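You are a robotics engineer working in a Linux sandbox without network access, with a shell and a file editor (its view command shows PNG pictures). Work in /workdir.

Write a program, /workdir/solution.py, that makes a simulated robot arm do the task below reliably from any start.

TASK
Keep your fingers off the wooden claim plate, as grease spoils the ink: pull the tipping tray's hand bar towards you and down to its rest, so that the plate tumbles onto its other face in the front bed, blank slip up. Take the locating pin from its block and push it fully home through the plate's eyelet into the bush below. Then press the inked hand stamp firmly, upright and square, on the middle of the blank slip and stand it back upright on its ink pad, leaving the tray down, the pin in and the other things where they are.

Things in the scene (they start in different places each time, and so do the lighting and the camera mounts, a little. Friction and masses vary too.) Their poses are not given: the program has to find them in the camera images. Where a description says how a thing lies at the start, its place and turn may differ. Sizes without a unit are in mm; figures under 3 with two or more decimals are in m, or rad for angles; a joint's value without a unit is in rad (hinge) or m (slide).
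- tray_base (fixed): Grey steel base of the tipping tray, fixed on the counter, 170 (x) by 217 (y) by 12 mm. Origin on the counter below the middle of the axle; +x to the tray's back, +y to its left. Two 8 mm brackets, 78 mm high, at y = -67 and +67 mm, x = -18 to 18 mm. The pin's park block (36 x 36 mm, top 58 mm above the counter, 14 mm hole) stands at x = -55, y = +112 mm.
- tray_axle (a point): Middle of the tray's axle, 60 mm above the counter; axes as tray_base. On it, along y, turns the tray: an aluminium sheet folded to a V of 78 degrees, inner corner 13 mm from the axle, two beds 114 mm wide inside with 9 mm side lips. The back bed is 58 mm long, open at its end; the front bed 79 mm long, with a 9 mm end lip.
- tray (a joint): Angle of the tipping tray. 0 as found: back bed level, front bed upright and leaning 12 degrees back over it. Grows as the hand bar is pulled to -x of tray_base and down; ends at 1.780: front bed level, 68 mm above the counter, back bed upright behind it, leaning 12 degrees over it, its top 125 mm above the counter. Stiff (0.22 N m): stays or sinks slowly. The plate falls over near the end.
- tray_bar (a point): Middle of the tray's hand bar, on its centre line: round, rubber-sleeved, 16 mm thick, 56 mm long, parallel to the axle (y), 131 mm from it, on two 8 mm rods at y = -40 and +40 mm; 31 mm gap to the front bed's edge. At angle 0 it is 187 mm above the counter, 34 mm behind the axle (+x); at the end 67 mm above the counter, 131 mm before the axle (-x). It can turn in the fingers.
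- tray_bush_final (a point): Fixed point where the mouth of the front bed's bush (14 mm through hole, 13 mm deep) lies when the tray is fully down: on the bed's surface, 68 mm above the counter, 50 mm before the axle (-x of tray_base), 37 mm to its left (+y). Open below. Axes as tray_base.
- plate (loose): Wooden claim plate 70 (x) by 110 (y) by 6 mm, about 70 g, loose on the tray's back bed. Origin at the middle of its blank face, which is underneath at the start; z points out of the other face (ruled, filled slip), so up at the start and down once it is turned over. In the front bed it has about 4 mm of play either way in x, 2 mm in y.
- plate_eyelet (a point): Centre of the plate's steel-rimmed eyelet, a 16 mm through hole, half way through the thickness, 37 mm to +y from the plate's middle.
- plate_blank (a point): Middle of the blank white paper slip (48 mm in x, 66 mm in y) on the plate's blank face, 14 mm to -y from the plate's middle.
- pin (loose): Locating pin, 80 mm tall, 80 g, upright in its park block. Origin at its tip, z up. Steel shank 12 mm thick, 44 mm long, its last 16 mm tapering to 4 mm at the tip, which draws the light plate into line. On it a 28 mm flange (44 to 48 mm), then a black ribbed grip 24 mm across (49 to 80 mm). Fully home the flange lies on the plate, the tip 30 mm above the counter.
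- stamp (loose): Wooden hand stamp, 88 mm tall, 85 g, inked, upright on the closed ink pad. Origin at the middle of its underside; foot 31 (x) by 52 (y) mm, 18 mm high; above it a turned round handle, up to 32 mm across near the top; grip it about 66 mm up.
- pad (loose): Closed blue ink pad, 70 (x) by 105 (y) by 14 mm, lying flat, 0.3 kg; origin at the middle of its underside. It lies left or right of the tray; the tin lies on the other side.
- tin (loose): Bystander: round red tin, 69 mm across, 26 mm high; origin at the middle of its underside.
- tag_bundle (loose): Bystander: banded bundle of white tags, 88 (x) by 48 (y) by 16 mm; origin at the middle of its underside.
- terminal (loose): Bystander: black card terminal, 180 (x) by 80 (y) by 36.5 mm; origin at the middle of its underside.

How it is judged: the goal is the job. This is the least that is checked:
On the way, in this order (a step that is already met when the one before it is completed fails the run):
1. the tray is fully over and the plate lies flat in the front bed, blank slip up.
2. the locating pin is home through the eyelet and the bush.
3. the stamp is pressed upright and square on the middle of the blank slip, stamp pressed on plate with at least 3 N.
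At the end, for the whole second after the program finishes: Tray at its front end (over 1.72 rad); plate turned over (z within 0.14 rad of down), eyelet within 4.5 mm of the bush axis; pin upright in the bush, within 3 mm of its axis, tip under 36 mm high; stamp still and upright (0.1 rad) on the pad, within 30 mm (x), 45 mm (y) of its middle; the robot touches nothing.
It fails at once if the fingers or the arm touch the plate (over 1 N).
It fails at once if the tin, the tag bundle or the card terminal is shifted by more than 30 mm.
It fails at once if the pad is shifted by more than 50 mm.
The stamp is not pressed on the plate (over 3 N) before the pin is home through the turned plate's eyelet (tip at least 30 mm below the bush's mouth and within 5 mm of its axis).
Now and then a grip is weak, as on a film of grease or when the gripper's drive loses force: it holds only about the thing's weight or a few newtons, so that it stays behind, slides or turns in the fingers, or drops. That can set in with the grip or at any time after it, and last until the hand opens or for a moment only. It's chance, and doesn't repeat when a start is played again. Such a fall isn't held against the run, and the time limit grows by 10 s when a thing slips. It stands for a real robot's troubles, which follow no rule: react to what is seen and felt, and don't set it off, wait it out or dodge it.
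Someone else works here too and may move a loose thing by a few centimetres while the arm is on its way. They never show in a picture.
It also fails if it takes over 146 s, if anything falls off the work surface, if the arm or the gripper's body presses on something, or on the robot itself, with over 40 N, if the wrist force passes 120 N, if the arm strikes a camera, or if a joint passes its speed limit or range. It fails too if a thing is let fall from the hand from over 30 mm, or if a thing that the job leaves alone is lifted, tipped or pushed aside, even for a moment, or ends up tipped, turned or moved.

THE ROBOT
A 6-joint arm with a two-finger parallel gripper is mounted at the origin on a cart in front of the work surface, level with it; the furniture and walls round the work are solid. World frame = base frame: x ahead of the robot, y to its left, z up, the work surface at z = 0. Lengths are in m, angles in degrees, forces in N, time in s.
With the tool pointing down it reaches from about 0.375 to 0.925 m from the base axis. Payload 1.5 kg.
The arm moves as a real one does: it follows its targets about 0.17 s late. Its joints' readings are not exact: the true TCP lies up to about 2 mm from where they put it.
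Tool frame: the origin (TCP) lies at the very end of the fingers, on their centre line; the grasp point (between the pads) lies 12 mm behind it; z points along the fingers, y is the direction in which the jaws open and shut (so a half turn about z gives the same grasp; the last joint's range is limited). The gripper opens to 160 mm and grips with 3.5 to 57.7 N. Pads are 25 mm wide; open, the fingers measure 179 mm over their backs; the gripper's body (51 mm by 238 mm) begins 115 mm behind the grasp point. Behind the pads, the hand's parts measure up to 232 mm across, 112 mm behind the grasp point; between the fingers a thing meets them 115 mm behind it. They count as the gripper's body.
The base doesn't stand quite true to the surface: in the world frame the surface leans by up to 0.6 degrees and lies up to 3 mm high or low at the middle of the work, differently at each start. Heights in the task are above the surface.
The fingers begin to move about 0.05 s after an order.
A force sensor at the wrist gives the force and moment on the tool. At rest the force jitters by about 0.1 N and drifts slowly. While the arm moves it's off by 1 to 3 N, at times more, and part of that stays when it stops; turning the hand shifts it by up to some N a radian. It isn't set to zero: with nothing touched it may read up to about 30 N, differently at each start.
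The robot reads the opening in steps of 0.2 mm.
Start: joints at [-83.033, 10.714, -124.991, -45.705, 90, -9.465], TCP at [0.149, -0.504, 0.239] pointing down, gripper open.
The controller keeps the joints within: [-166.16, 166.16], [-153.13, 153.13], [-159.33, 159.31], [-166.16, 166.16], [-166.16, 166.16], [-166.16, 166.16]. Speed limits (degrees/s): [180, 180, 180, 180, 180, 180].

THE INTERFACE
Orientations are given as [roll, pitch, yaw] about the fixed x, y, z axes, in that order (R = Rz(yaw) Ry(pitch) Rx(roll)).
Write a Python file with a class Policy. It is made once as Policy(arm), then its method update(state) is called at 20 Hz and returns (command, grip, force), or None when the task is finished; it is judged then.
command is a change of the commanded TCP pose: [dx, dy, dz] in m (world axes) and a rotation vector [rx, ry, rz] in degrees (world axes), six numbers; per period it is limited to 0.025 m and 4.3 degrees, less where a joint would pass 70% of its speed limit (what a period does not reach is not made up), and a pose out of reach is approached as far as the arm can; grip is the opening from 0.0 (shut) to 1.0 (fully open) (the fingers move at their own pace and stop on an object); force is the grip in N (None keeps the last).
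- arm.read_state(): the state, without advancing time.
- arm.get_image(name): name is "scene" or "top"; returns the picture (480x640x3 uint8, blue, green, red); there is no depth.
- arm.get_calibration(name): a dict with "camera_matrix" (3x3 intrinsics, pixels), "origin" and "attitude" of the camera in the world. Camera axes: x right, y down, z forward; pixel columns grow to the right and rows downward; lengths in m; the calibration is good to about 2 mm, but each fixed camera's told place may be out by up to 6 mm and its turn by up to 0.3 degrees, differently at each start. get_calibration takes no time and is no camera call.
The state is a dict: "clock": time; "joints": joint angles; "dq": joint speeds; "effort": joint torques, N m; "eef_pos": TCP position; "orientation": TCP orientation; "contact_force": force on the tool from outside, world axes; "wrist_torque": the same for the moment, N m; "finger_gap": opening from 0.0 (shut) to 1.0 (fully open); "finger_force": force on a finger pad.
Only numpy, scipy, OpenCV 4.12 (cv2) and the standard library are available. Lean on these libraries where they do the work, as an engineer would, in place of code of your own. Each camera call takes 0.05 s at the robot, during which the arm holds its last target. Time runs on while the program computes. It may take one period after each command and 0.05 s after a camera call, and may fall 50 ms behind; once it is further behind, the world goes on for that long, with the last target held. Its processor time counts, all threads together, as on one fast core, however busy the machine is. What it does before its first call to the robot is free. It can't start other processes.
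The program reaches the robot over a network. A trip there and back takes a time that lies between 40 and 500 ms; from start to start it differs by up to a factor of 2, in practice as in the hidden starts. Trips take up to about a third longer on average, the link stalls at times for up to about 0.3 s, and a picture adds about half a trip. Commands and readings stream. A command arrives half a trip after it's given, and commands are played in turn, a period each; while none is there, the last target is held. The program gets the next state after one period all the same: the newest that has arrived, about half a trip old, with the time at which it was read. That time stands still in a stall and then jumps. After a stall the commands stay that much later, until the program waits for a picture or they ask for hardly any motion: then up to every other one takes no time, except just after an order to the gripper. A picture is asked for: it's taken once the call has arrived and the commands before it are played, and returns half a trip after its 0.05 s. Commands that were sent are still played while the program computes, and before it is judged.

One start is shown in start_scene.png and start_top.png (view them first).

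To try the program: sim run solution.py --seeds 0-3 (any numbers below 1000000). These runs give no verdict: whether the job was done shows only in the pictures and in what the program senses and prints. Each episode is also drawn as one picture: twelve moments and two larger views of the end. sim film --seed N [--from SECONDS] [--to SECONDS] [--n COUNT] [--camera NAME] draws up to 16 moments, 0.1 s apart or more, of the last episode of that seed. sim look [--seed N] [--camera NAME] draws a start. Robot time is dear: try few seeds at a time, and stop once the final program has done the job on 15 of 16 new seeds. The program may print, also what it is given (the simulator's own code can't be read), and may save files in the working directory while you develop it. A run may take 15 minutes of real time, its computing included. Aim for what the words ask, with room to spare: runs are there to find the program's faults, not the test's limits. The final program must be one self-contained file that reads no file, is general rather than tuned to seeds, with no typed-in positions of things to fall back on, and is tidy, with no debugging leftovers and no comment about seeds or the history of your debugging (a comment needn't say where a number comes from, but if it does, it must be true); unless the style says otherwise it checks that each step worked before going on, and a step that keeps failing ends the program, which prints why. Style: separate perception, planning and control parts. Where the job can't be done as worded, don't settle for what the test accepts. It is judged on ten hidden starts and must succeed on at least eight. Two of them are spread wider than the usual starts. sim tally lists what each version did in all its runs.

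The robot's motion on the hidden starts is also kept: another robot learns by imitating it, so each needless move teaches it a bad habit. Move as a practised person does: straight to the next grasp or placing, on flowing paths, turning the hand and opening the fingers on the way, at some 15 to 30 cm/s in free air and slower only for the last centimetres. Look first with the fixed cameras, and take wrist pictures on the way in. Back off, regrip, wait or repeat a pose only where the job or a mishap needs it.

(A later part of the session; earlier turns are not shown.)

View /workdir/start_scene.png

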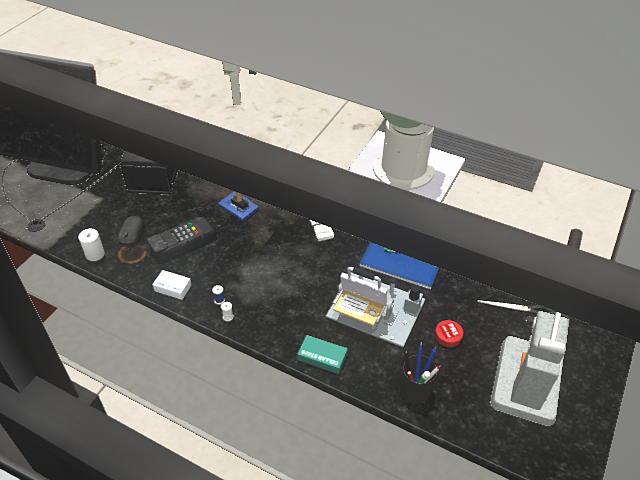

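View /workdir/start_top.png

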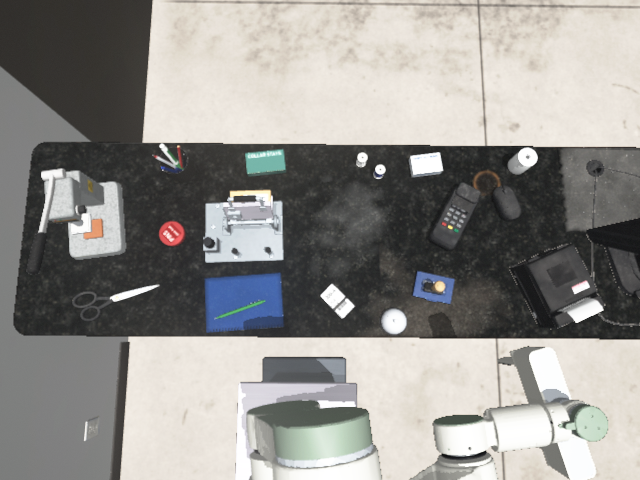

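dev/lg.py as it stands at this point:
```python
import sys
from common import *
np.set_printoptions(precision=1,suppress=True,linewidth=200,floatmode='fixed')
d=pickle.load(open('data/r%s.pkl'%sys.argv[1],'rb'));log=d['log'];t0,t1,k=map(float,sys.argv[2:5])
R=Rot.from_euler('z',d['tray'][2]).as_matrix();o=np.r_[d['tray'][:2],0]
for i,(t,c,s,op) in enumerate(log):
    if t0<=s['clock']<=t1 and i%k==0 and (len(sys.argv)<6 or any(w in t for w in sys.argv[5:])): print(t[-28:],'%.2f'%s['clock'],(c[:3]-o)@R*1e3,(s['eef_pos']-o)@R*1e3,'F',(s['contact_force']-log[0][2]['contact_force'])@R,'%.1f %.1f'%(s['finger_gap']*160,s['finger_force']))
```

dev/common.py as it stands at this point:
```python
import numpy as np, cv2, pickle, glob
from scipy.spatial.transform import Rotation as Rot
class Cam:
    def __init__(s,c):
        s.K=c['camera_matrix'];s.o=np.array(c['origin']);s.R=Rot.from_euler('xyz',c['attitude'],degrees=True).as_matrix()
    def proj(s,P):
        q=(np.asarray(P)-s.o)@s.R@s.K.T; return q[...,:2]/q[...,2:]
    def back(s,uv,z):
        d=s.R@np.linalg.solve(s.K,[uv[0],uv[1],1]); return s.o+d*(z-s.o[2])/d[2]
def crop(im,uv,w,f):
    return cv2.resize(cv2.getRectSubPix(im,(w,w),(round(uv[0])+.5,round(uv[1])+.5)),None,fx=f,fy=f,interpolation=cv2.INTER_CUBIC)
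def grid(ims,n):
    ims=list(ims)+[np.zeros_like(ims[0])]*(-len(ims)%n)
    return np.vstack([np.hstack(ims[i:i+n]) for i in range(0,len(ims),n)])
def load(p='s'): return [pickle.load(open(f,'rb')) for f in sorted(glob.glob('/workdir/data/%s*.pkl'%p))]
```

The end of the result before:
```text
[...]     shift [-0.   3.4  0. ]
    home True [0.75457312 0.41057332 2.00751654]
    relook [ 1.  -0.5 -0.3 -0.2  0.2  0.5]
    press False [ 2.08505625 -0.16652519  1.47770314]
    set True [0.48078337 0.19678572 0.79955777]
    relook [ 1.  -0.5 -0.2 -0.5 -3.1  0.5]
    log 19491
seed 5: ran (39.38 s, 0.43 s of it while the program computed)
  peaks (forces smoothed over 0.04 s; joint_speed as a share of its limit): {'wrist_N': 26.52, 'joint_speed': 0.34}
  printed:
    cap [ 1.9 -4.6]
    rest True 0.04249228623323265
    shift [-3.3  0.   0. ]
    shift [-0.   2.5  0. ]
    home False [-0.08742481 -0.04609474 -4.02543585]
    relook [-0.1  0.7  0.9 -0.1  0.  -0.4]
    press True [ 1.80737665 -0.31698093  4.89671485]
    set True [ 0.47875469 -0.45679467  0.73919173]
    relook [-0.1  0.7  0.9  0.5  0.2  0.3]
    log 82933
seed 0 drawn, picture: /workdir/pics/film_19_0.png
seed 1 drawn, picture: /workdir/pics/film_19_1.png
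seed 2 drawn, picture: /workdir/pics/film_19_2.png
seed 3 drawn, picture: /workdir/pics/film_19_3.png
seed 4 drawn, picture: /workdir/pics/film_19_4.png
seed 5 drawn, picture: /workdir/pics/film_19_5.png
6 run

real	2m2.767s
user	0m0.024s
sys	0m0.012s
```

```bash
cd /workdir; python3 dev/lg.py 18852 5 24 3; echo; python3 dev/lg.py 31977 20 36 6 press; echo;  python3 dev/lg.py 51330 20 40 6 press grip
```

View /workdir/pics/film_19_0.png

```text
grip 5.05 [ 38.8  -0.1 170.8] [ 37.8  -0.6 173.2] F [ 1.6 -0.4 -1.2] 59.9 0.0
grip 5.21 [ 38.8  -0.1 170.8] [ 39.0  -0.4 171.7] F [ 1.6 -0.6 -0.4] 39.6 0.0
grip 5.36 [ 38.8  -0.1 170.8] [ 36.6  -0.2 170.7] F [-18.0  -1.8  16.4] 20.7 9.9
 5.51 [ 37.5  -0.1 171.2] [ 36.6  -0.2 170.7] F [-18.4  -2.0  17.2] 20.5 10.0
 5.64 [ 30.9  -0.1 172.7] [ 36.6  -0.2 170.7] F [-18.6  -1.8  17.1] 20.5 10.0
 5.82 [ 19.6  -0.1 174.5] [ 36.6  -0.2 170.7] F [-18.2  -1.8  17.2] 20.5 10.0
 5.97 [  4.1  -0.1 175.3] [ 36.5  -0.2 170.7] F [-17.7  -1.8  17.5] 20.3 10.0
 6.11 [-14.6  -0.1 173.9] [ 34.1  -0.2 170.8] F [ 1.6 -0.2 -3.7] 15.9 9.8
 6.27 [-35.1  -0.1 169.1] [ 27.8  -0.2 172.7] F [ 4.5 -0.2 -4.6] 15.9 10.0
 6.42 [-55.9  -0.1 160.4] [ 15.9  -0.3 175.4] F [ 4.4  0.3 -3.2] 15.9 10.0
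 6.57 [-75.5  -0.1 147.9] [  0.9  -0.3 177.3] F [ 4.8 -1.0  0.2] 15.9 10.0
 6.70 [-92.5  -0.1 132.2] [-14.2  -0.4 177.2] F [6.9 0.0 3.9] 15.9 10.0
 6.86 [-105.9   -0.1  114.6] [-35.5  -0.4 171.6] F [ 3.3 -0.8  7.7] 15.9 10.0
 7.01 [-115.5   -0.1   96.6] [-55.6  -0.5 162.7] F [-3.6 -1.7 15.1] 15.9 10.0
 7.17 [-121.5   -0.1   79.9] [-76.7  -0.4 148.5] F [-10.1  -0.6  18.7] 15.9 10.0
 7.29 [-124.7   -0.1   66.0] [-92.4  -0.3 133.3] F [-11.6  -2.1  12.0] 15.7 9.6
 7.46 [-126.0   -0.1   56.1] [-108.9   -0.3  111.7] F [-12.5  -0.2   8.7] 15.3 8.9
 7.61 [-126.3   -0.1   51.2] [-118.8   -0.2   93.2] F [-12.4  -1.0   5.2] 15.1 9.9
pause 7.75 [-126.3   -0.1   50.9] [-124.8   -0.2   77.3] F [-13.1  -0.7   4.1] 15.1 10.0
pause 7.92 [-126.3   -0.1   50.9] [-128.7   -0.1   62.2] F [-13.0   0.8   2.5] 15.1 10.0
pause 8.07 [-126.3   -0.1   50.9] [-130.2   -0.1   53.3] F [-12.9   0.1   0.7] 15.1 10.0
press 8.20 [-126.3   -0.1   50.4] [-130.7   -0.0   49.8] F [-12.8  -0.4   0.5] 15.1 10.0
press 8.36 [-126.3   -0.1   48.9] [-130.7   -0.0   49.2] F [-12.9  -0.8   0.1] 15.1 10.0
press 8.51 [-126.3   -0.1   47.4] [-130.7   -0.0   49.2] F [-13.1  -0.6   0.1] 15.1 10.0
press 8.65 [-126.3   -0.1   45.9] [-130.7   -0.0   49.2] F [-13.4  -0.8   0.4] 15.1 10.0
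press 8.80 [-126.3   -0.1   44.4] [-130.8   -0.0   48.4] F [-13.6  -0.4   0.4] 15.1 10.0
press 8.96 [-126.3   -0.1   42.9] [-131.0   -0.0   46.8] F [-13.6  -0.8   0.3] 15.1 10.0
press 9.10 [-126.3   -0.1   41.4] [-131.1   -0.0   45.3] F [-13.6  -0.6   0.0] 15.1 10.0
press 9.25 [-126.3   -0.1   39.9] [-131.2    0.0   43.8] F [-13.2  -0.4   0.1] 15.1 10.0
press 9.41 [-126.3   -0.1   38.4] [-131.3    0.0   42.2] F [-12.9  -0.3   0.0] 15.1 10.0
release/pause 9.56 [-131.1   -0.1   41.3] [-131.1    0.0   41.3] F [-18.4  -1.0  11.5] 15.5 10.0
release/pause 9.69 [-131.1   -0.1   41.3] [-129.7    0.0   41.3] F [-18.3  -1.6  17.2] 17.9 10.0
move 9.85 [-131.1   -0.1   43.0] [-129.3    0.1   40.2] F [-18.6  -1.1  17.5] 18.9 10.0
move 10.02 [-131.1   -0.1   55.9] [-128.5    0.2   38.8] F [-9.3  0.0  5.2] 20.5 5.0
move 10.16 [-131.0   -0.0   84.7] [-126.4    0.3   42.2] F [ 1.4  1.3 -0.7] 31.3 0.0
move 10.29 [-127.5    5.2  117.9] [-129.7    0.0   41.9] F [ 1.5 -0.1 -0.5] 32.0 0.0
move 10.46 [-119.2   17.3  123.4] [-131.1   -0.2   44.3] F [ 1.7  0.3 -1.8] 32.0 0.0
move 10.60 [-110.6   30.0  122.3] [-132.1   -0.2   57.0] F [ 2.2 -0.6 -1.4] 32.0 0.0
move 10.76 [-102.0   42.7  121.2] [-132.5    0.1   86.5] F [ 0.2 -2.0  0.4] 32.8 0.0
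move 10.90 [-93.4  55.4 120.0] [-125.7    6.0  115.8] F [ 2.5 -1.1  1.2] 52.5 0.0
move 11.06 [-84.8  68.0 118.9] [-118.8   17.7  123.9] F [1.2 0.7 0.1] 55.9 0.0
move 11.19 [-76.2  80.7 117.8] [-112.2   28.6  123.5] F [-1.1  0.5 -1.0] 55.9 0.0
move 11.36 [-67.6  93.3 116.7] [-103.1   42.5  121.9] F [-0.5 -0.9 -0.2] 55.9 0.0
move 11.51 [-60.3 104.1 115.7] [-94.7  55.1 120.6] F [-0.8 -0.1 -1.9] 55.9 0.0
move 11.65 [-56.1 110.2 115.2] [-86.7  67.1 119.4] F [-0.8 -0.5  0.9] 55.9 0.0
move 11.81 [-55.0 111.8 115.0] [-77.7  80.4 118.1] F [-2.6 -1.4  0.2] 55.9 0.0
move 13.12 [-55.0 111.9 113.4] [-55.1 111.8 114.9] F [-2.7 -1.5 -0.3] 55.9 0.0
move 13.26 [-55.0 111.9 102.1] [-55.1 111.8 114.9] F [-2.7 -1.6 -0.3] 55.9 0.0
move 13.43 [-55.0 111.9  87.2] [-55.1 111.8 114.9] F [-2.8 -1.6 -0.3] 55.9 0.0
move 13.55 [-55.0 111.9  75.7] [-55.1 111.8 114.8] F [-2.9 -1.4 -0.1] 55.9 0.0
move 13.72 [-55.0 111.9  74.0] [-53.5 112.3 111.1] F [-3.0 -1.1  0.4] 55.9 0.0
grip 13.87 [-55.0 111.9  74.0] [-54.8 111.9  97.3] F [-3.8 -1.8 -0.1] 55.9 0.0
grip 14.02 [-55.0 111.9  74.0] [-55.6 111.7  82.4] F [-3.4 -1.7 -0.5] 55.9 0.0
grip 14.16 [-55.0 111.9  74.0] [-56.0 111.6  74.7] F [-3.2 -1.2 -0.9] 55.9 0.0
grip 14.31 [-55.0 111.9  74.0] [-54.8 111.9  74.5] F [-3.1 -1.5 -0.1] 35.6 0.0
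grip 14.47 [-55.0 111.9  74.0] [-54.6 112.0  74.7] F [-2.7 -1.9 -0.0] 22.9 10.0
move 14.62 [-55.0 112.0  78.2] [-54.6 112.0  74.6] F [-2.7 -1.9  0.5] 22.9 10.0
move 14.77 [-55.0 112.0  95.5] [-54.8 112.0  74.3] F [-2.6 -1.5  0.5] 22.9 10.0
move 14.93 [-55.0 112.0 117.9] [-54.9 112.0  74.1] F [-2.5 -1.6  0.4] 22.9 10.0
move 15.07 [-54.9 111.1 140.3] [-55.3 112.0  74.1] F [-2.2 -0.9 -0.6] 22.9 10.0
move 15.20 [-54.2  99.6 158.0] [-57.3 111.8  79.5] F [-2.6 -0.6 -2.3] 22.9 10.0
move 15.36 [-52.7  78.1 162.0] [-56.0 111.2 100.2] F [-2.1 -2.3 -1.2] 10.5 0.0
move 15.53 [-51.3  55.8 161.6] [-55.7 111.3 125.3] F [-3.1 -1.8 -0.8] 0.4 0.0
move 15.67 [-50.2  40.7 154.8] [-55.4 108.9 145.9] F [-1.7 -0.6 -0.3] 0.4 0.0
move 15.82 [-50.0  37.3 145.6] [-52.8  93.8 160.4] F [-2.3 -0.7  0.9] 0.4 0.0
move 15.97 [-50.0  37.0 139.1] [-52.6  72.6 161.2] F [-3.0 -0.9 -0.9] 0.4 0.0
move 16.12 [-50.0  37.0 133.1] [-51.2  51.6 159.3] F [-2.1 -2.0  0.4] 0.4 0.0
move 16.27 [-50.0  37.0 127.1] [-50.1  40.3 152.4] F [-2.4 -2.6 -0.4] 0.4 0.0
move 16.40 [-50.0  37.0 121.1] [-50.7  37.8 144.2] F [-3.5 -2.4 -0.3] 0.4 0.0
move 16.57 [-50.0  37.0 115.1] [-50.1  37.5 137.6] F [-3.1 -1.5 -0.2] 0.4 0.0
move 16.70 [-50.0  37.0 109.1] [-50.0  37.4 132.4] F [-3.4 -1.2 -0.4] 0.4 0.0
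move 16.88 [-50.0  37.0 103.1] [-49.8  37.2 126.5] F [-2.4 -1.7  0.2] 0.4 0.0
move 17.02 [-50.0  37.0  97.1] [-49.9  37.1 120.7] F [-3.0 -1.7  0.1] 0.4 0.0
move 17.18 [-50.0  37.0  92.1] [-50.0  37.0 114.3] F [-3.0 -1.5 -0.0] 0.4 0.0
press 17.31 [-50.0  37.0  91.0] [-50.0  37.0 109.0] F [-3.5 -1.8 -0.4] 0.4 0.0
press 17.47 [-50.0  37.0  91.0] [-50.0  37.0 102.7] F [-2.7 -1.9 -0.7] 0.4 0.0
press 17.61 [-50.0  37.0  91.0] [-50.0  37.0  97.0] F [-3.0 -0.9 -0.7] 0.4 0.0
press 17.76 [-50.0  37.0  90.8] [-50.3  36.9  92.2] F [-3.4 -1.5 -0.7] 0.4 0.0
press 17.92 [-50.0  37.0  90.2] [-50.0  37.0  91.2] F [-2.9 -1.2 -0.3] 0.4 0.0
press 18.04 [-50.0  37.0  89.6] [-49.8  37.0  91.3] F [-2.9 -1.4 -0.1] 0.4 0.0
press 18.21 [-50.0  37.0  89.1] [-49.9  37.0  91.1] F [-3.1 -1.6 -0.4] 0.4 0.0
press 18.38 [-50.0  37.0  88.6] [-50.0  37.0  90.5] F [-2.8 -1.6  0.0] 0.4 0.0
press 18.51 [-50.0  37.0  88.0] [-50.1  36.9  89.9] F [-2.9 -1.7 -0.1] 0.4 0.0
press 18.67 [-50.0  37.0  87.4] [-50.1  36.9  89.3] F [-2.9 -1.7 -0.3] 0.4 0.0
press 18.81 [-50.0  37.0  86.9] [-50.1  36.9  88.9] F [-2.9 -1.3 -0.1] 0.4 0.0
press 18.94 [-50.0  37.0  86.5] [-50.1  36.9  88.5] F [-2.6 -1.7 -0.2] 0.4 0.0
press 19.11 [-50.0  37.0  85.9] [-50.1  36.9  87.8] F [-2.7 -1.8 -0.2] 0.4 0.0
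press 19.27 [-50.0  37.0  85.3] [-50.1  36.9  87.1] F [-3.0 -1.5 -0.3] 0.4 0.0
press 19.42 [-50.0  37.0  85.0] [-50.1  36.9  86.8] F [-2.9 -1.6 -0.4] 0.4 0.0
press 19.57 [-50.0  37.0  85.0] [-50.1  36.9  86.2] F [-2.6 -1.5 -0.2] 0.4 0.0
release/pause 19.71 [-50.0  37.0  85.0] [-50.1  36.9  85.7] F [-2.9 -1.5  0.0] 0.4 0.0
release/pause 19.88 [-50.0  37.0  85.0] [-50.1  36.9  85.0] F [-3.1 -1.7 -0.4] 0.4 0.0
move 20.02 [-50.0  37.0  89.2] [-50.1  36.9  84.9] F [-2.9 -1.4 -0.1] 0.4 0.0
move 20.17 [-50.0  37.0 107.5] [-50.1  36.9  84.9] F [-2.9 -1.4 -0.1] 11.5 0.0
move 20.32 [-49.1  31.5 139.8] [-50.1  36.9  84.9] F [-2.8 -1.3 -0.1] 37.2 0.0
move 20.46 [-43.9  -2.4 154.9] [-50.2  36.9  85.0] F [-2.8 -1.3 -0.5] 39.8 0.0
move 20.62 [-37.4 -43.6 150.5] [-52.3  36.6  91.6] F [-2.5 -1.6 -2.2] 40.0 0.0
move 20.77 [-31.0 -84.8 145.7] [-51.8  36.1 113.9] F [-4.1 -1.1 -2.2] 40.0 0.0
move 20.93 [ -24.6 -126.0  140.8] [-46.4  22.0 146.2] F [-3.8 -1.1  0.4] 61.9 0.0
move 21.07 [ -18.2 -167.2  136.0] [-40.8 -11.1 154.6] F [-2.2 -1.8  0.4] 69.7 0.0
move 21.22 [ -11.8 -208.0  131.2] [-35.8 -51.7 150.9] F [-0.8 -2.0  0.7] 70.1 0.0
move 21.37 [  -6.8 -240.2  127.4] [-30.5 -92.7 145.4] F [-3.4 -1.6  0.1] 70.1 0.0
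move 21.51 [  -4.1 -257.0  125.4] [ -24.3 -131.6  140.8] F [-3.8 -1.3 -1.4] 70.1 0.0
move 21.67 [  -3.6 -260.5  125.0] [ -17.1 -175.0  135.9] F [-3.3 -0.6 -0.9] 70.1 0.0
move 22.99 [  -3.6 -260.5  120.9] [  -3.7 -260.6  124.9] F [-3.0 -1.4 -0.4] 70.1 0.0
move 23.14 [  -3.6 -260.5  106.3] [  -3.7 -260.6  124.9] F [-2.9 -1.4 -0.4] 70.1 0.0
move 23.29 [  -3.6 -260.5   91.3] [  -3.7 -260.6  124.9] F [-2.9 -1.4 -0.4] 70.1 0.0
move 23.43 [  -3.6 -260.5   76.9] [  -3.7 -260.6  124.3] F [-3.2 -1.4  0.2] 70.1 0.0
move 23.58 [  -3.6 -260.5   71.2] [  -2.1 -261.3  118.2] F [-1.8 -1.4  0.8] 70.1 0.0
grip 23.74 [  -3.6 -260.5   71.0] [  -3.8 -260.6  102.0] F [-3.3 -1.2 -0.2] 70.1 0.0
grip 23.89 [  -3.6 -260.5   71.0] [  -3.8 -260.6   87.2] F [-2.9 -1.7 -0.3] 70.1 0.0

press 26.18 [-50.0 -14.0 135.0] [-50.8 -12.0 160.0] F [ 1.7  2.6 -2.0] 29.3 25.0
press 26.47 [-50.0 -14.0 134.8] [-50.9 -13.1 136.4] F [ 1.2  3.4 -2.1] 29.3 25.0
press 26.77 [-50.0 -14.0 133.8] [-49.7 -14.0 135.8] F [ 1.2  2.7 -0.4] 29.3 25.0
press 27.07 [-50.0 -14.0 132.8] [-50.0 -14.1 134.8] F [ 1.3  3.0 -0.6] 29.3 25.0
press 27.38 [-50.0 -14.0 131.6] [-50.1 -14.1 133.6] F [ 1.2  2.9 -0.9] 29.3 25.0
press 27.68 [-50.0 -14.0 130.6] [-50.1 -14.0 132.6] F [ 1.4  2.7 -0.7] 29.3 25.0
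press 27.96 [-50.0 -14.0 130.0] [-49.6 -14.2 132.0] F [0.9 3.6 2.0] 29.3 25.0
press 28.27 [-50.0 -14.0 130.0] [-48.6 -14.1 132.0] F [0.0 4.4 7.6] 29.3 25.0
press 28.57 [-50.0 -14.0 129.9] [-48.2 -14.4 132.0] F [-0.2  4.3  8.5] 29.3 25.0
press 28.87 [-50.0 -14.0 129.9] [-48.1 -14.4 132.0] F [-0.1  4.4  8.7] 29.3 25.0
press 29.16 [-50.0 -14.0 129.9] [-48.1 -14.4 132.0] F [-0.0  4.6  8.7] 29.3 25.0
press 29.47 [-50.0 -14.0 129.9] [-48.1 -14.4 132.0] F [-0.1  4.6  8.7] 29.3 25.0
press 29.77 [-50.0 -14.0 129.9] [-48.1 -14.4 132.0] F [-0.2  4.7  8.8] 29.3 25.0
press 30.07 [-50.0 -14.0 129.9] [-48.1 -14.4 132.0] F [-0.0  4.6  8.9] 29.3 25.0
press 30.37 [-50.0 -14.0 129.9] [-48.1 -14.4 132.0] F [-0.1  4.6  8.8] 29.3 25.0
press 30.68 [-50.0 -14.0 129.9] [-48.1 -14.4 132.0] F [-0.0  4.6  8.7] 29.3 25.0
press 30.97 [-50.0 -14.0 129.9] [-48.1 -14.4 132.0] F [-0.1  4.6  8.8] 29.3 25.0
press 31.27 [-50.0 -14.0 129.9] [-48.1 -14.4 132.0] F [-0.1  4.6  8.8] 29.3 25.0
press 31.57 [-50.0 -14.0 129.9] [-48.1 -14.4 132.0] F [-0.1  4.6  8.7] 29.3 25.0
press 31.88 [-50.0 -14.0 129.9] [-48.1 -14.4 132.0] F [-0.2  4.7  8.8] 29.3 25.0

grip 23.77 [-130.4 -235.3   71.0] [-129.6 -236.0  112.2] F [0.5 0.8 0.9] 70.1 0.0
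grip 24.07 [-130.4 -235.3   71.0] [-130.6 -235.4   81.4] F [ 0.5 -0.2 -0.6] 70.1 0.0
grip 24.37 [-130.4 -235.3   71.0] [-130.2 -235.6   71.5] F [-0.0  0.1  0.1] 49.6 0.0
press 27.07 [-50.0 -14.0 135.0] [-51.5 -16.3 161.7] F [-0.3  2.3 -1.4] 29.1 25.0
press 27.38 [-50.0 -14.0 134.8] [-50.6 -14.8 136.8] F [-2.5  1.8  5.0] 29.1 25.0
press 27.66 [-50.0 -14.0 134.7] [-48.8 -14.8 136.7] F [-1.4 -0.2  6.2] 29.1 25.0
press 27.98 [-50.0 -14.0 134.7] [-48.6 -14.8 136.8] F [-1.5  0.1  6.8] 29.1 25.0
press 28.27 [-50.0 -14.0 134.7] [-48.4 -14.8 136.8] F [-1.8  0.3  7.3] 29.1 25.0
press 28.57 [-50.0 -14.0 134.7] [-48.4 -14.8 136.8] F [-1.7  0.2  7.4] 29.1 25.0
press 28.88 [-50.0 -14.0 134.7] [-48.4 -14.8 136.8] F [-1.7  0.3  7.3] 29.1 25.0
press 29.18 [-50.0 -14.0 134.7] [-48.4 -14.8 136.8] F [-1.8  0.2  7.4] 29.1 25.0
press 29.47 [-50.0 -14.0 134.7] [-48.4 -14.8 136.8] F [-1.7  0.2  7.4] 29.1 25.0
press 29.77 [-50.0 -14.0 134.7] [-48.4 -14.8 136.8] F [-1.8  0.3  7.3] 29.1 25.0
press 30.07 [-50.0 -14.0 134.7] [-48.4 -14.8 136.8] F [-1.7  0.3  7.2] 29.1 25.0
press 30.37 [-50.0 -14.0 134.7] [-48.4 -14.8 136.8] F [-1.8  0.3  7.3] 29.1 25.0
press 30.64 [-50.0 -14.0 134.7] [-48.4 -14.8 136.8] F [-1.7  0.2  7.3] 29.1 25.0
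press 30.98 [-50.0 -14.0 134.7] [-48.4 -14.8 136.8] F [-1.8  0.3  7.3] 29.1 25.0
press 31.25 [-50.0 -14.0 134.7] [-48.4 -14.8 136.8] F [-1.7  0.2  7.3] 29.1 25.0
press 31.57 [-50.0 -14.0 134.7] [-48.4 -14.8 136.8] F [-1.7  0.1  7.3] 29.1 25.0
press 31.88 [-50.0 -14.0 134.7] [-48.4 -14.8 136.8] F [-1.8  0.2  7.2] 29.1 25.0
press 32.18 [-50.0 -14.0 134.7] [-48.4 -14.8 136.8] F [-1.8  0.3  7.3] 29.1 25.0
press 32.47 [-50.0 -14.0 134.7] [-48.4 -14.8 136.8] F [-1.8  0.2  7.2] 29.1 25.0
press 32.77 [-50.0 -14.0 134.7] [-48.4 -14.8 136.8] F [-1.7  0.2  7.4] 29.1 25.0
press 38.24 [-130.4 -235.3   73.0] [-130.1 -235.6   88.6] F [-0.4  0.1  0.0] 29.1 25.0
press 38.54 [-130.4 -235.3   73.0] [-130.6 -235.3   76.9] F [-0.2  1.1 -1.3] 29.1 25.0
```

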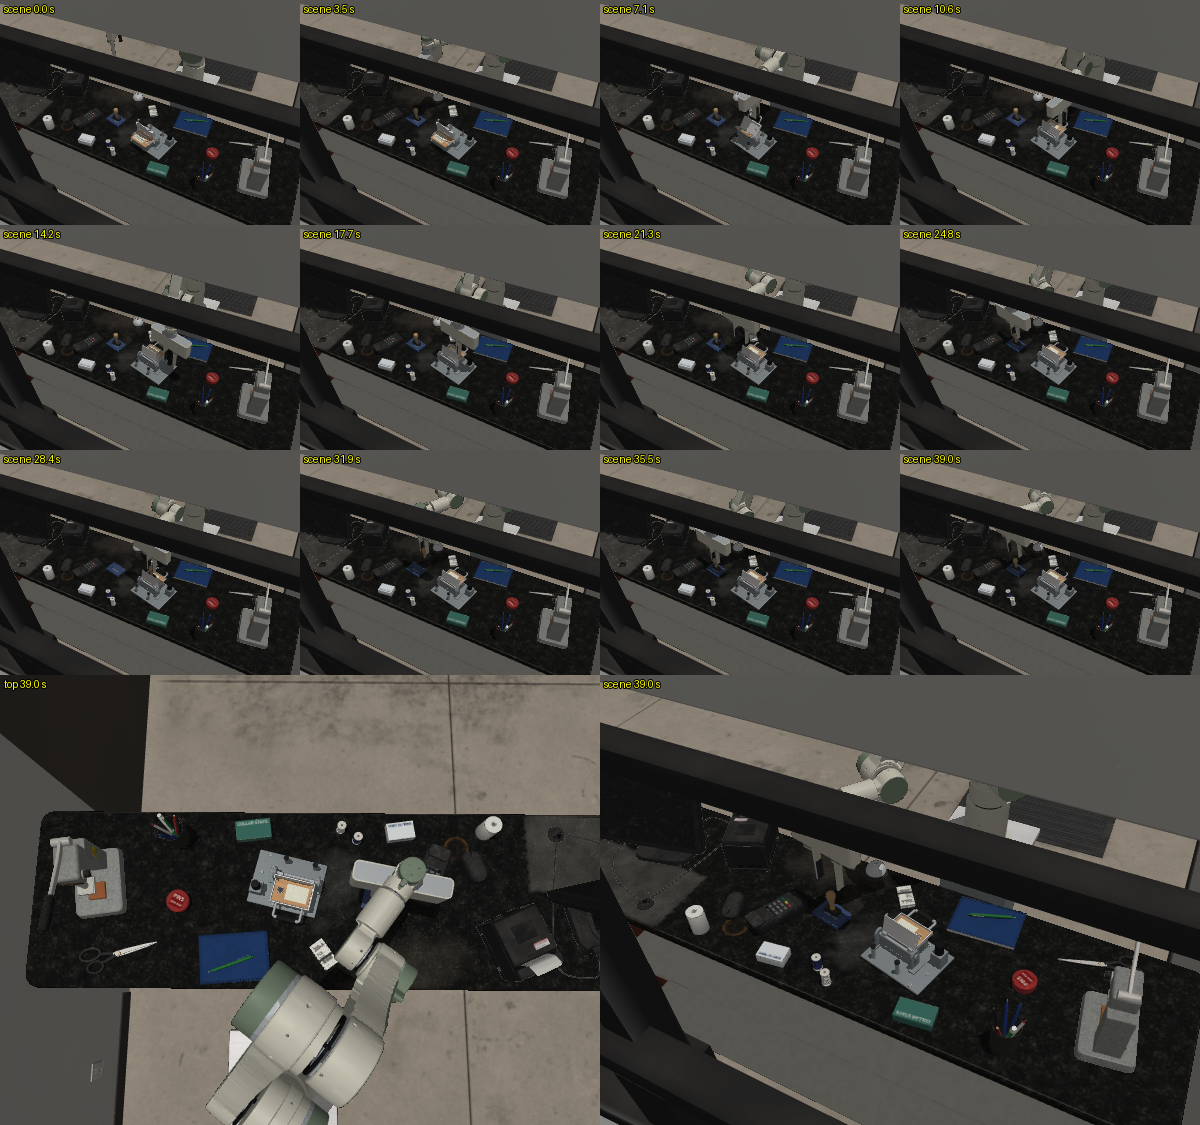

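```bash
cd /workdir; python3 dev/lg.py 82933 14 17 3; python3 dev/lg.py 51330 24.4 27 4; cat > dev/v3.py <<'E'
import sys
from common import *
o=[]
for k in sys.argv[1:]:
    d=pickle.load(open('data/r%s.pkl'%k,'rb'));C={n:Cam(d['cal'][n]) for n in('top','scene')};C['top'].o,C['scene'].o=d['org']
    R=Rot.from_euler('z',d['tray'][2]).as_matrix();c=np.r_[d['tray'][:2],0]+R@[-.05,.03,.07];s=np.r_[d['stamp'][:2],.04]
    for i,p in((2,c),(4,c),(5,c),(7,c),(4,s),(5,s),(8,s)):
        n,im=d['pics'][i][:2];o.append(crop(im,C[n].proj(p),90,3))
cv2.imwrite('pics/a.png',grid(o,7))
E
python3 dev/v3.py 18852 31977 51330 86012 19491 82933
```

View /workdir/pics/a.png

```text
grip 14.03 [-55.0 109.5  74.0] [-56.0 109.2  76.5] F [-0.7 -1.2 -0.9] 55.9 0.0
grip 14.19 [-55.0 109.5  74.0] [-55.1 109.5  74.4] F [-0.7 -1.0  0.2] 45.0 0.0
grip 14.33 [-55.0 109.5  74.0] [-54.5 112.1  75.4] F [ 0.2  2.5 -0.6] 23.1 10.0
move 14.49 [-55.0 112.0  75.6] [-54.6 112.0  75.3] F [-0.8  3.7  1.8] 23.1 10.0
move 14.64 [-55.0 112.0  88.4] [-54.8 111.8  74.9] F [-0.5  4.0  1.3] 23.3 10.0
move 14.78 [-55.0 112.0 110.4] [-54.8 111.8  74.9] F [-0.5  4.1  0.9] 23.1 12.0
move 14.93 [-55.0 111.8 132.9] [-55.4 112.3  74.6] F [-0.3  3.4  1.1] 22.9 12.0
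move 15.07 [-54.6 105.3 153.5] [-57.5 111.8  78.1] F [-0.5  3.9 -1.7] 22.9 12.0
move 15.23 [-53.2  85.5 161.7] [-55.6 110.8  97.8] F [-1.8  0.6  0.1] 10.5 0.0
move 15.39 [-51.7  63.1 162.0] [-55.5 109.9 121.1] F [-0.9 -0.4 -1.3] 0.4 0.0
move 15.53 [-50.5  44.1 158.0] [-55.2 108.1 142.2] F [-1.9  0.1 -0.4] 0.4 0.0
move 15.69 [-50.0  37.7 148.4] [-54.9 102.0 154.5] F [-0.9 -0.7 -1.6] 0.4 0.0
move 15.83 [-50.0  37.0 141.1] [-52.6  85.6 160.8] F [ 0.6 -1.8  0.7] 0.4 0.0
move 15.99 [-50.0  37.0 135.1] [-52.3  62.2 160.5] F [-1.1 -2.1 -0.4] 0.4 0.0
move 16.13 [-50.0  37.0 129.1] [-50.1  45.7 157.8] F [-0.4 -2.7  0.9] 0.4 0.0
move 16.27 [-50.0  37.0 123.1] [-50.3  38.8 149.2] F [ 0.1 -2.0 -0.2] 0.4 0.0
move 16.43 [-50.0  37.0 117.1] [-50.4  37.5 141.1] F [ 0.0 -1.6 -0.4] 0.4 0.0
move 16.57 [-50.0  37.0 111.1] [-50.0  37.5 135.7] F [-0.1 -0.9 -0.9] 0.4 0.0
move 16.73 [-50.0  37.0 105.1] [-50.0  37.3 129.8] F [-0.4 -1.4  0.1] 0.4 0.0
move 16.88 [-50.0  37.0  99.1] [-50.0  37.1 123.4] F [-0.3 -1.4 -0.1] 0.4 0.0
grip 24.48 [-130.4 -235.3   71.0] [-129.9 -235.7   71.7] F [ 0.5 -0.1  0.2] 29.3 25.3
move 24.67 [-130.4 -235.3   75.2] [-129.9 -235.7   71.7] F [-0.1  0.3  1.6] 29.3 25.0
move 24.88 [-130.4 -235.3  103.1] [-129.8 -235.7   71.6] F [-0.3  0.8  4.0] 29.3 25.0
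move 25.04 [-130.3 -235.3  149.9] [-130.5 -235.3   70.8] F [-0.2  0.5  0.3] 29.7 8.2
move 25.28 [-124.1 -218.1  187.6] [-132.1 -234.3   71.7] F [-0.3  0.5 -2.3] 29.7 8.0
move 25.48 [-109.0 -176.5  190.0] [-132.8 -233.8   91.6] F [-1.0  0.0 -1.8] 29.1 25.0
move 25.68 [ -93.8 -134.5  190.0] [-131.9 -234.4  134.5] F [ 0.2  0.4 -0.6] 29.1 25.0
move 25.87 [-78.5 -92.5 190.0] [-127.4 -227.5  177.2] F [-0.2 -0.8  0.2] 29.1 25.0
move 26.06 [-63.3 -50.5 190.0] [-116.1 -193.3  189.4] F [-1.8  0.5 -0.6] 29.1 25.0
move 26.27 [-51.6 -18.3 177.8] [-100.5 -147.9  190.0] F [-1.5 -0.1 -1.3] 29.1 25.0
move 26.47 [-50.0 -14.0 155.0] [ -86.0 -107.9  190.1] F [-0.0  0.1 -0.8] 29.1 25.0
move 26.68 [-50.0 -14.0 137.4] [-70.1 -64.4 190.0] F [ 0.6  1.4 -1.3] 29.1 25.0
press 26.87 [-50.0 -14.0 135.0] [-56.3 -29.0 184.4] F [-0.1  1.6 -0.8] 29.1 25.0
```

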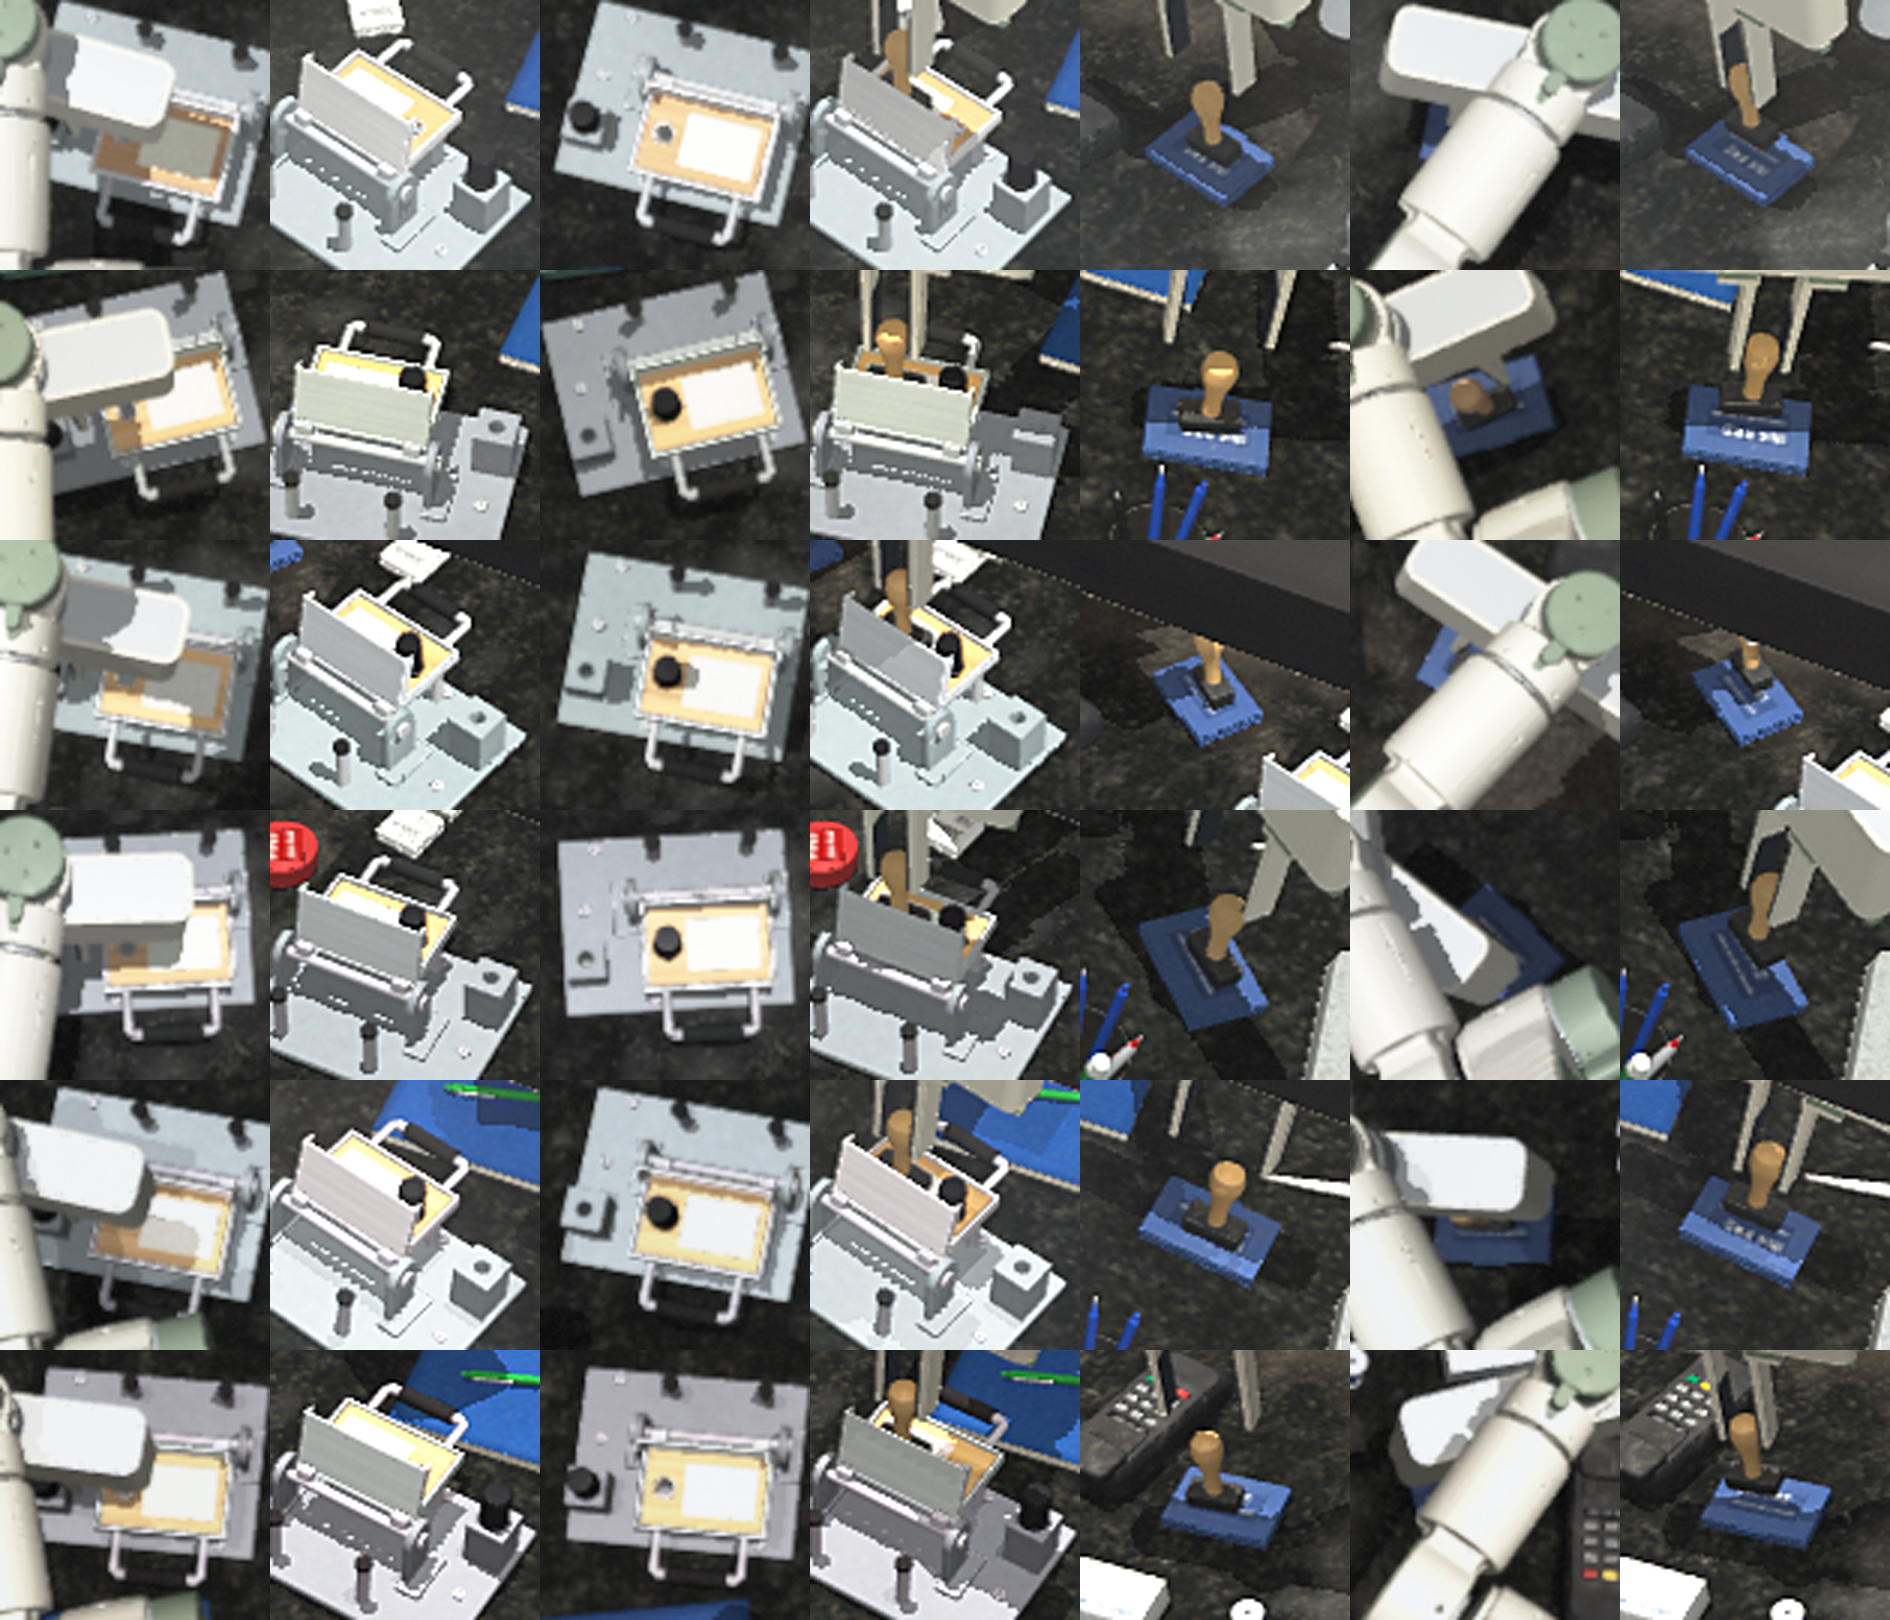

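```bash
cd /workdir; cat > dev/t4.py <<'E'
import sys,pickle
from common import grid
exec(open('solution.py').read())
np.set_printoptions(precision=1,suppress=True,linewidth=200)
o=[];o2=[]
for k in sys.argv[1:]:
    d=pickle.load(open('data/r%s.pkl'%k,'rb'));T=Camera(d['cal']['top']);T.origin=d['org'][0];im=d['pics'][5][1];tr=d['tray']
    def cen(layer,c,w,z,f):
        xs=c[0]+np.arange(-w[0],w[0],.0005);ys=c[1]+np.arange(-w[1],w[1],.0005)
        m=f(T.sample(layer,to_world(tr,level_grid(xs,ys,z))));b=blobs(cv2.morphologyEx(m.astype(np.uint8),cv2.MORPH_OPEN,np.ones((7,7))))
        if not b: return None
        b=max(b,key=len);return np.r_[xs[b[:,1]].mean(),ys[b[:,0]].mean(),np.ptp(b,axis=0)[::-1]/2e3]*1e3
    f=im.astype(np.float32)
    print(k,'refit',(fit_base_edges(T,im.min(2),tr)-tr)*[1e3,1e3,57],'slip',cen((f[...,2]-f[...,0])/(f[...,2]+1),(-.05,-.014),(.03,.038),.074,lambda v:v<.17),'pin',cen(im.max(2),(-.05,.037),(.022,.022),.095,lambda v:v<110),'bar',end=' ')
    u=np.arange(-.06,.0601,.0005);v=T.sample(im.min(2),to_world(tr,level_grid(np.arange(-.122,-.112,.001),u,.067))).mean(0);v=(v-80).clip(0);print('%.1f'%(((u*v)[u>0].sum()/v[u>0].sum()+(u*v)[u<0].sum()/v[u<0].sum())*500))
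    print('   pinch',sorted({round(s['finger_force']) for t,c,s,op in d['log'] if t=='move' and op==0}))
    g=to_world(tr,level_grid(np.arange(.02,-.16,-.0005),np.arange(.15,-.09,-.0005),.074));o.append(np.dstack([T.sample(im[...,c],g) for c in range(3)]).astype(np.uint8))
    o2.append(cv2.resize(cv2.absdiff(d['pics'][0][1],d['pics'][-1][1]),(480,360)))
cv2.imwrite('pics/a.png',grid(o+o2,3))
E
python3 dev/t4.py 18852 31977 51330 86012 19491 82933
```

View /workdir/pics/a.png

```text
18852 refit [-0.1 -0.   0.1] slip [-54.2 -13.8  50.5  68.5] pin [-57.5  33.8   5.    4.5] bar -0.3
   pinch [0, 10, 25]
31977 refit [-1.8 -0.6 -0.2] slip [-54.9 -14.   48.5  66. ] pin [-55.2  36.4  29.5  25. ] bar -0.2
   pinch [10, 25]
51330 refit [-0.4 -0.1  0. ] slip [-54.2 -14.9  50.   67.5] pin [-54.5  35.   28.   25.5] bar -0.5
   pinch [8, 9, 10, 14, 25]
86012 refit [-0.5 -0.2 -0.1] slip [-54.2 -14.1  51.5  70. ] pin [-56.2  36.8  28.5  23.5] bar 0.2
   pinch [10, 25]
19491 refit [-0.8  0.1 -0.4] slip [-54.2 -14.1  50.   68.5] pin [-54.2  34.6  27.5  30. ] bar 0.2
   pinch [10, 25]
82933 refit [-0.2  0.  -0.1] slip [-55.5 -14.8  49.5  68.5] pin [-55.  33.   4.   4.] bar -0.7
   pinch [0, 10, 12, 25]
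```

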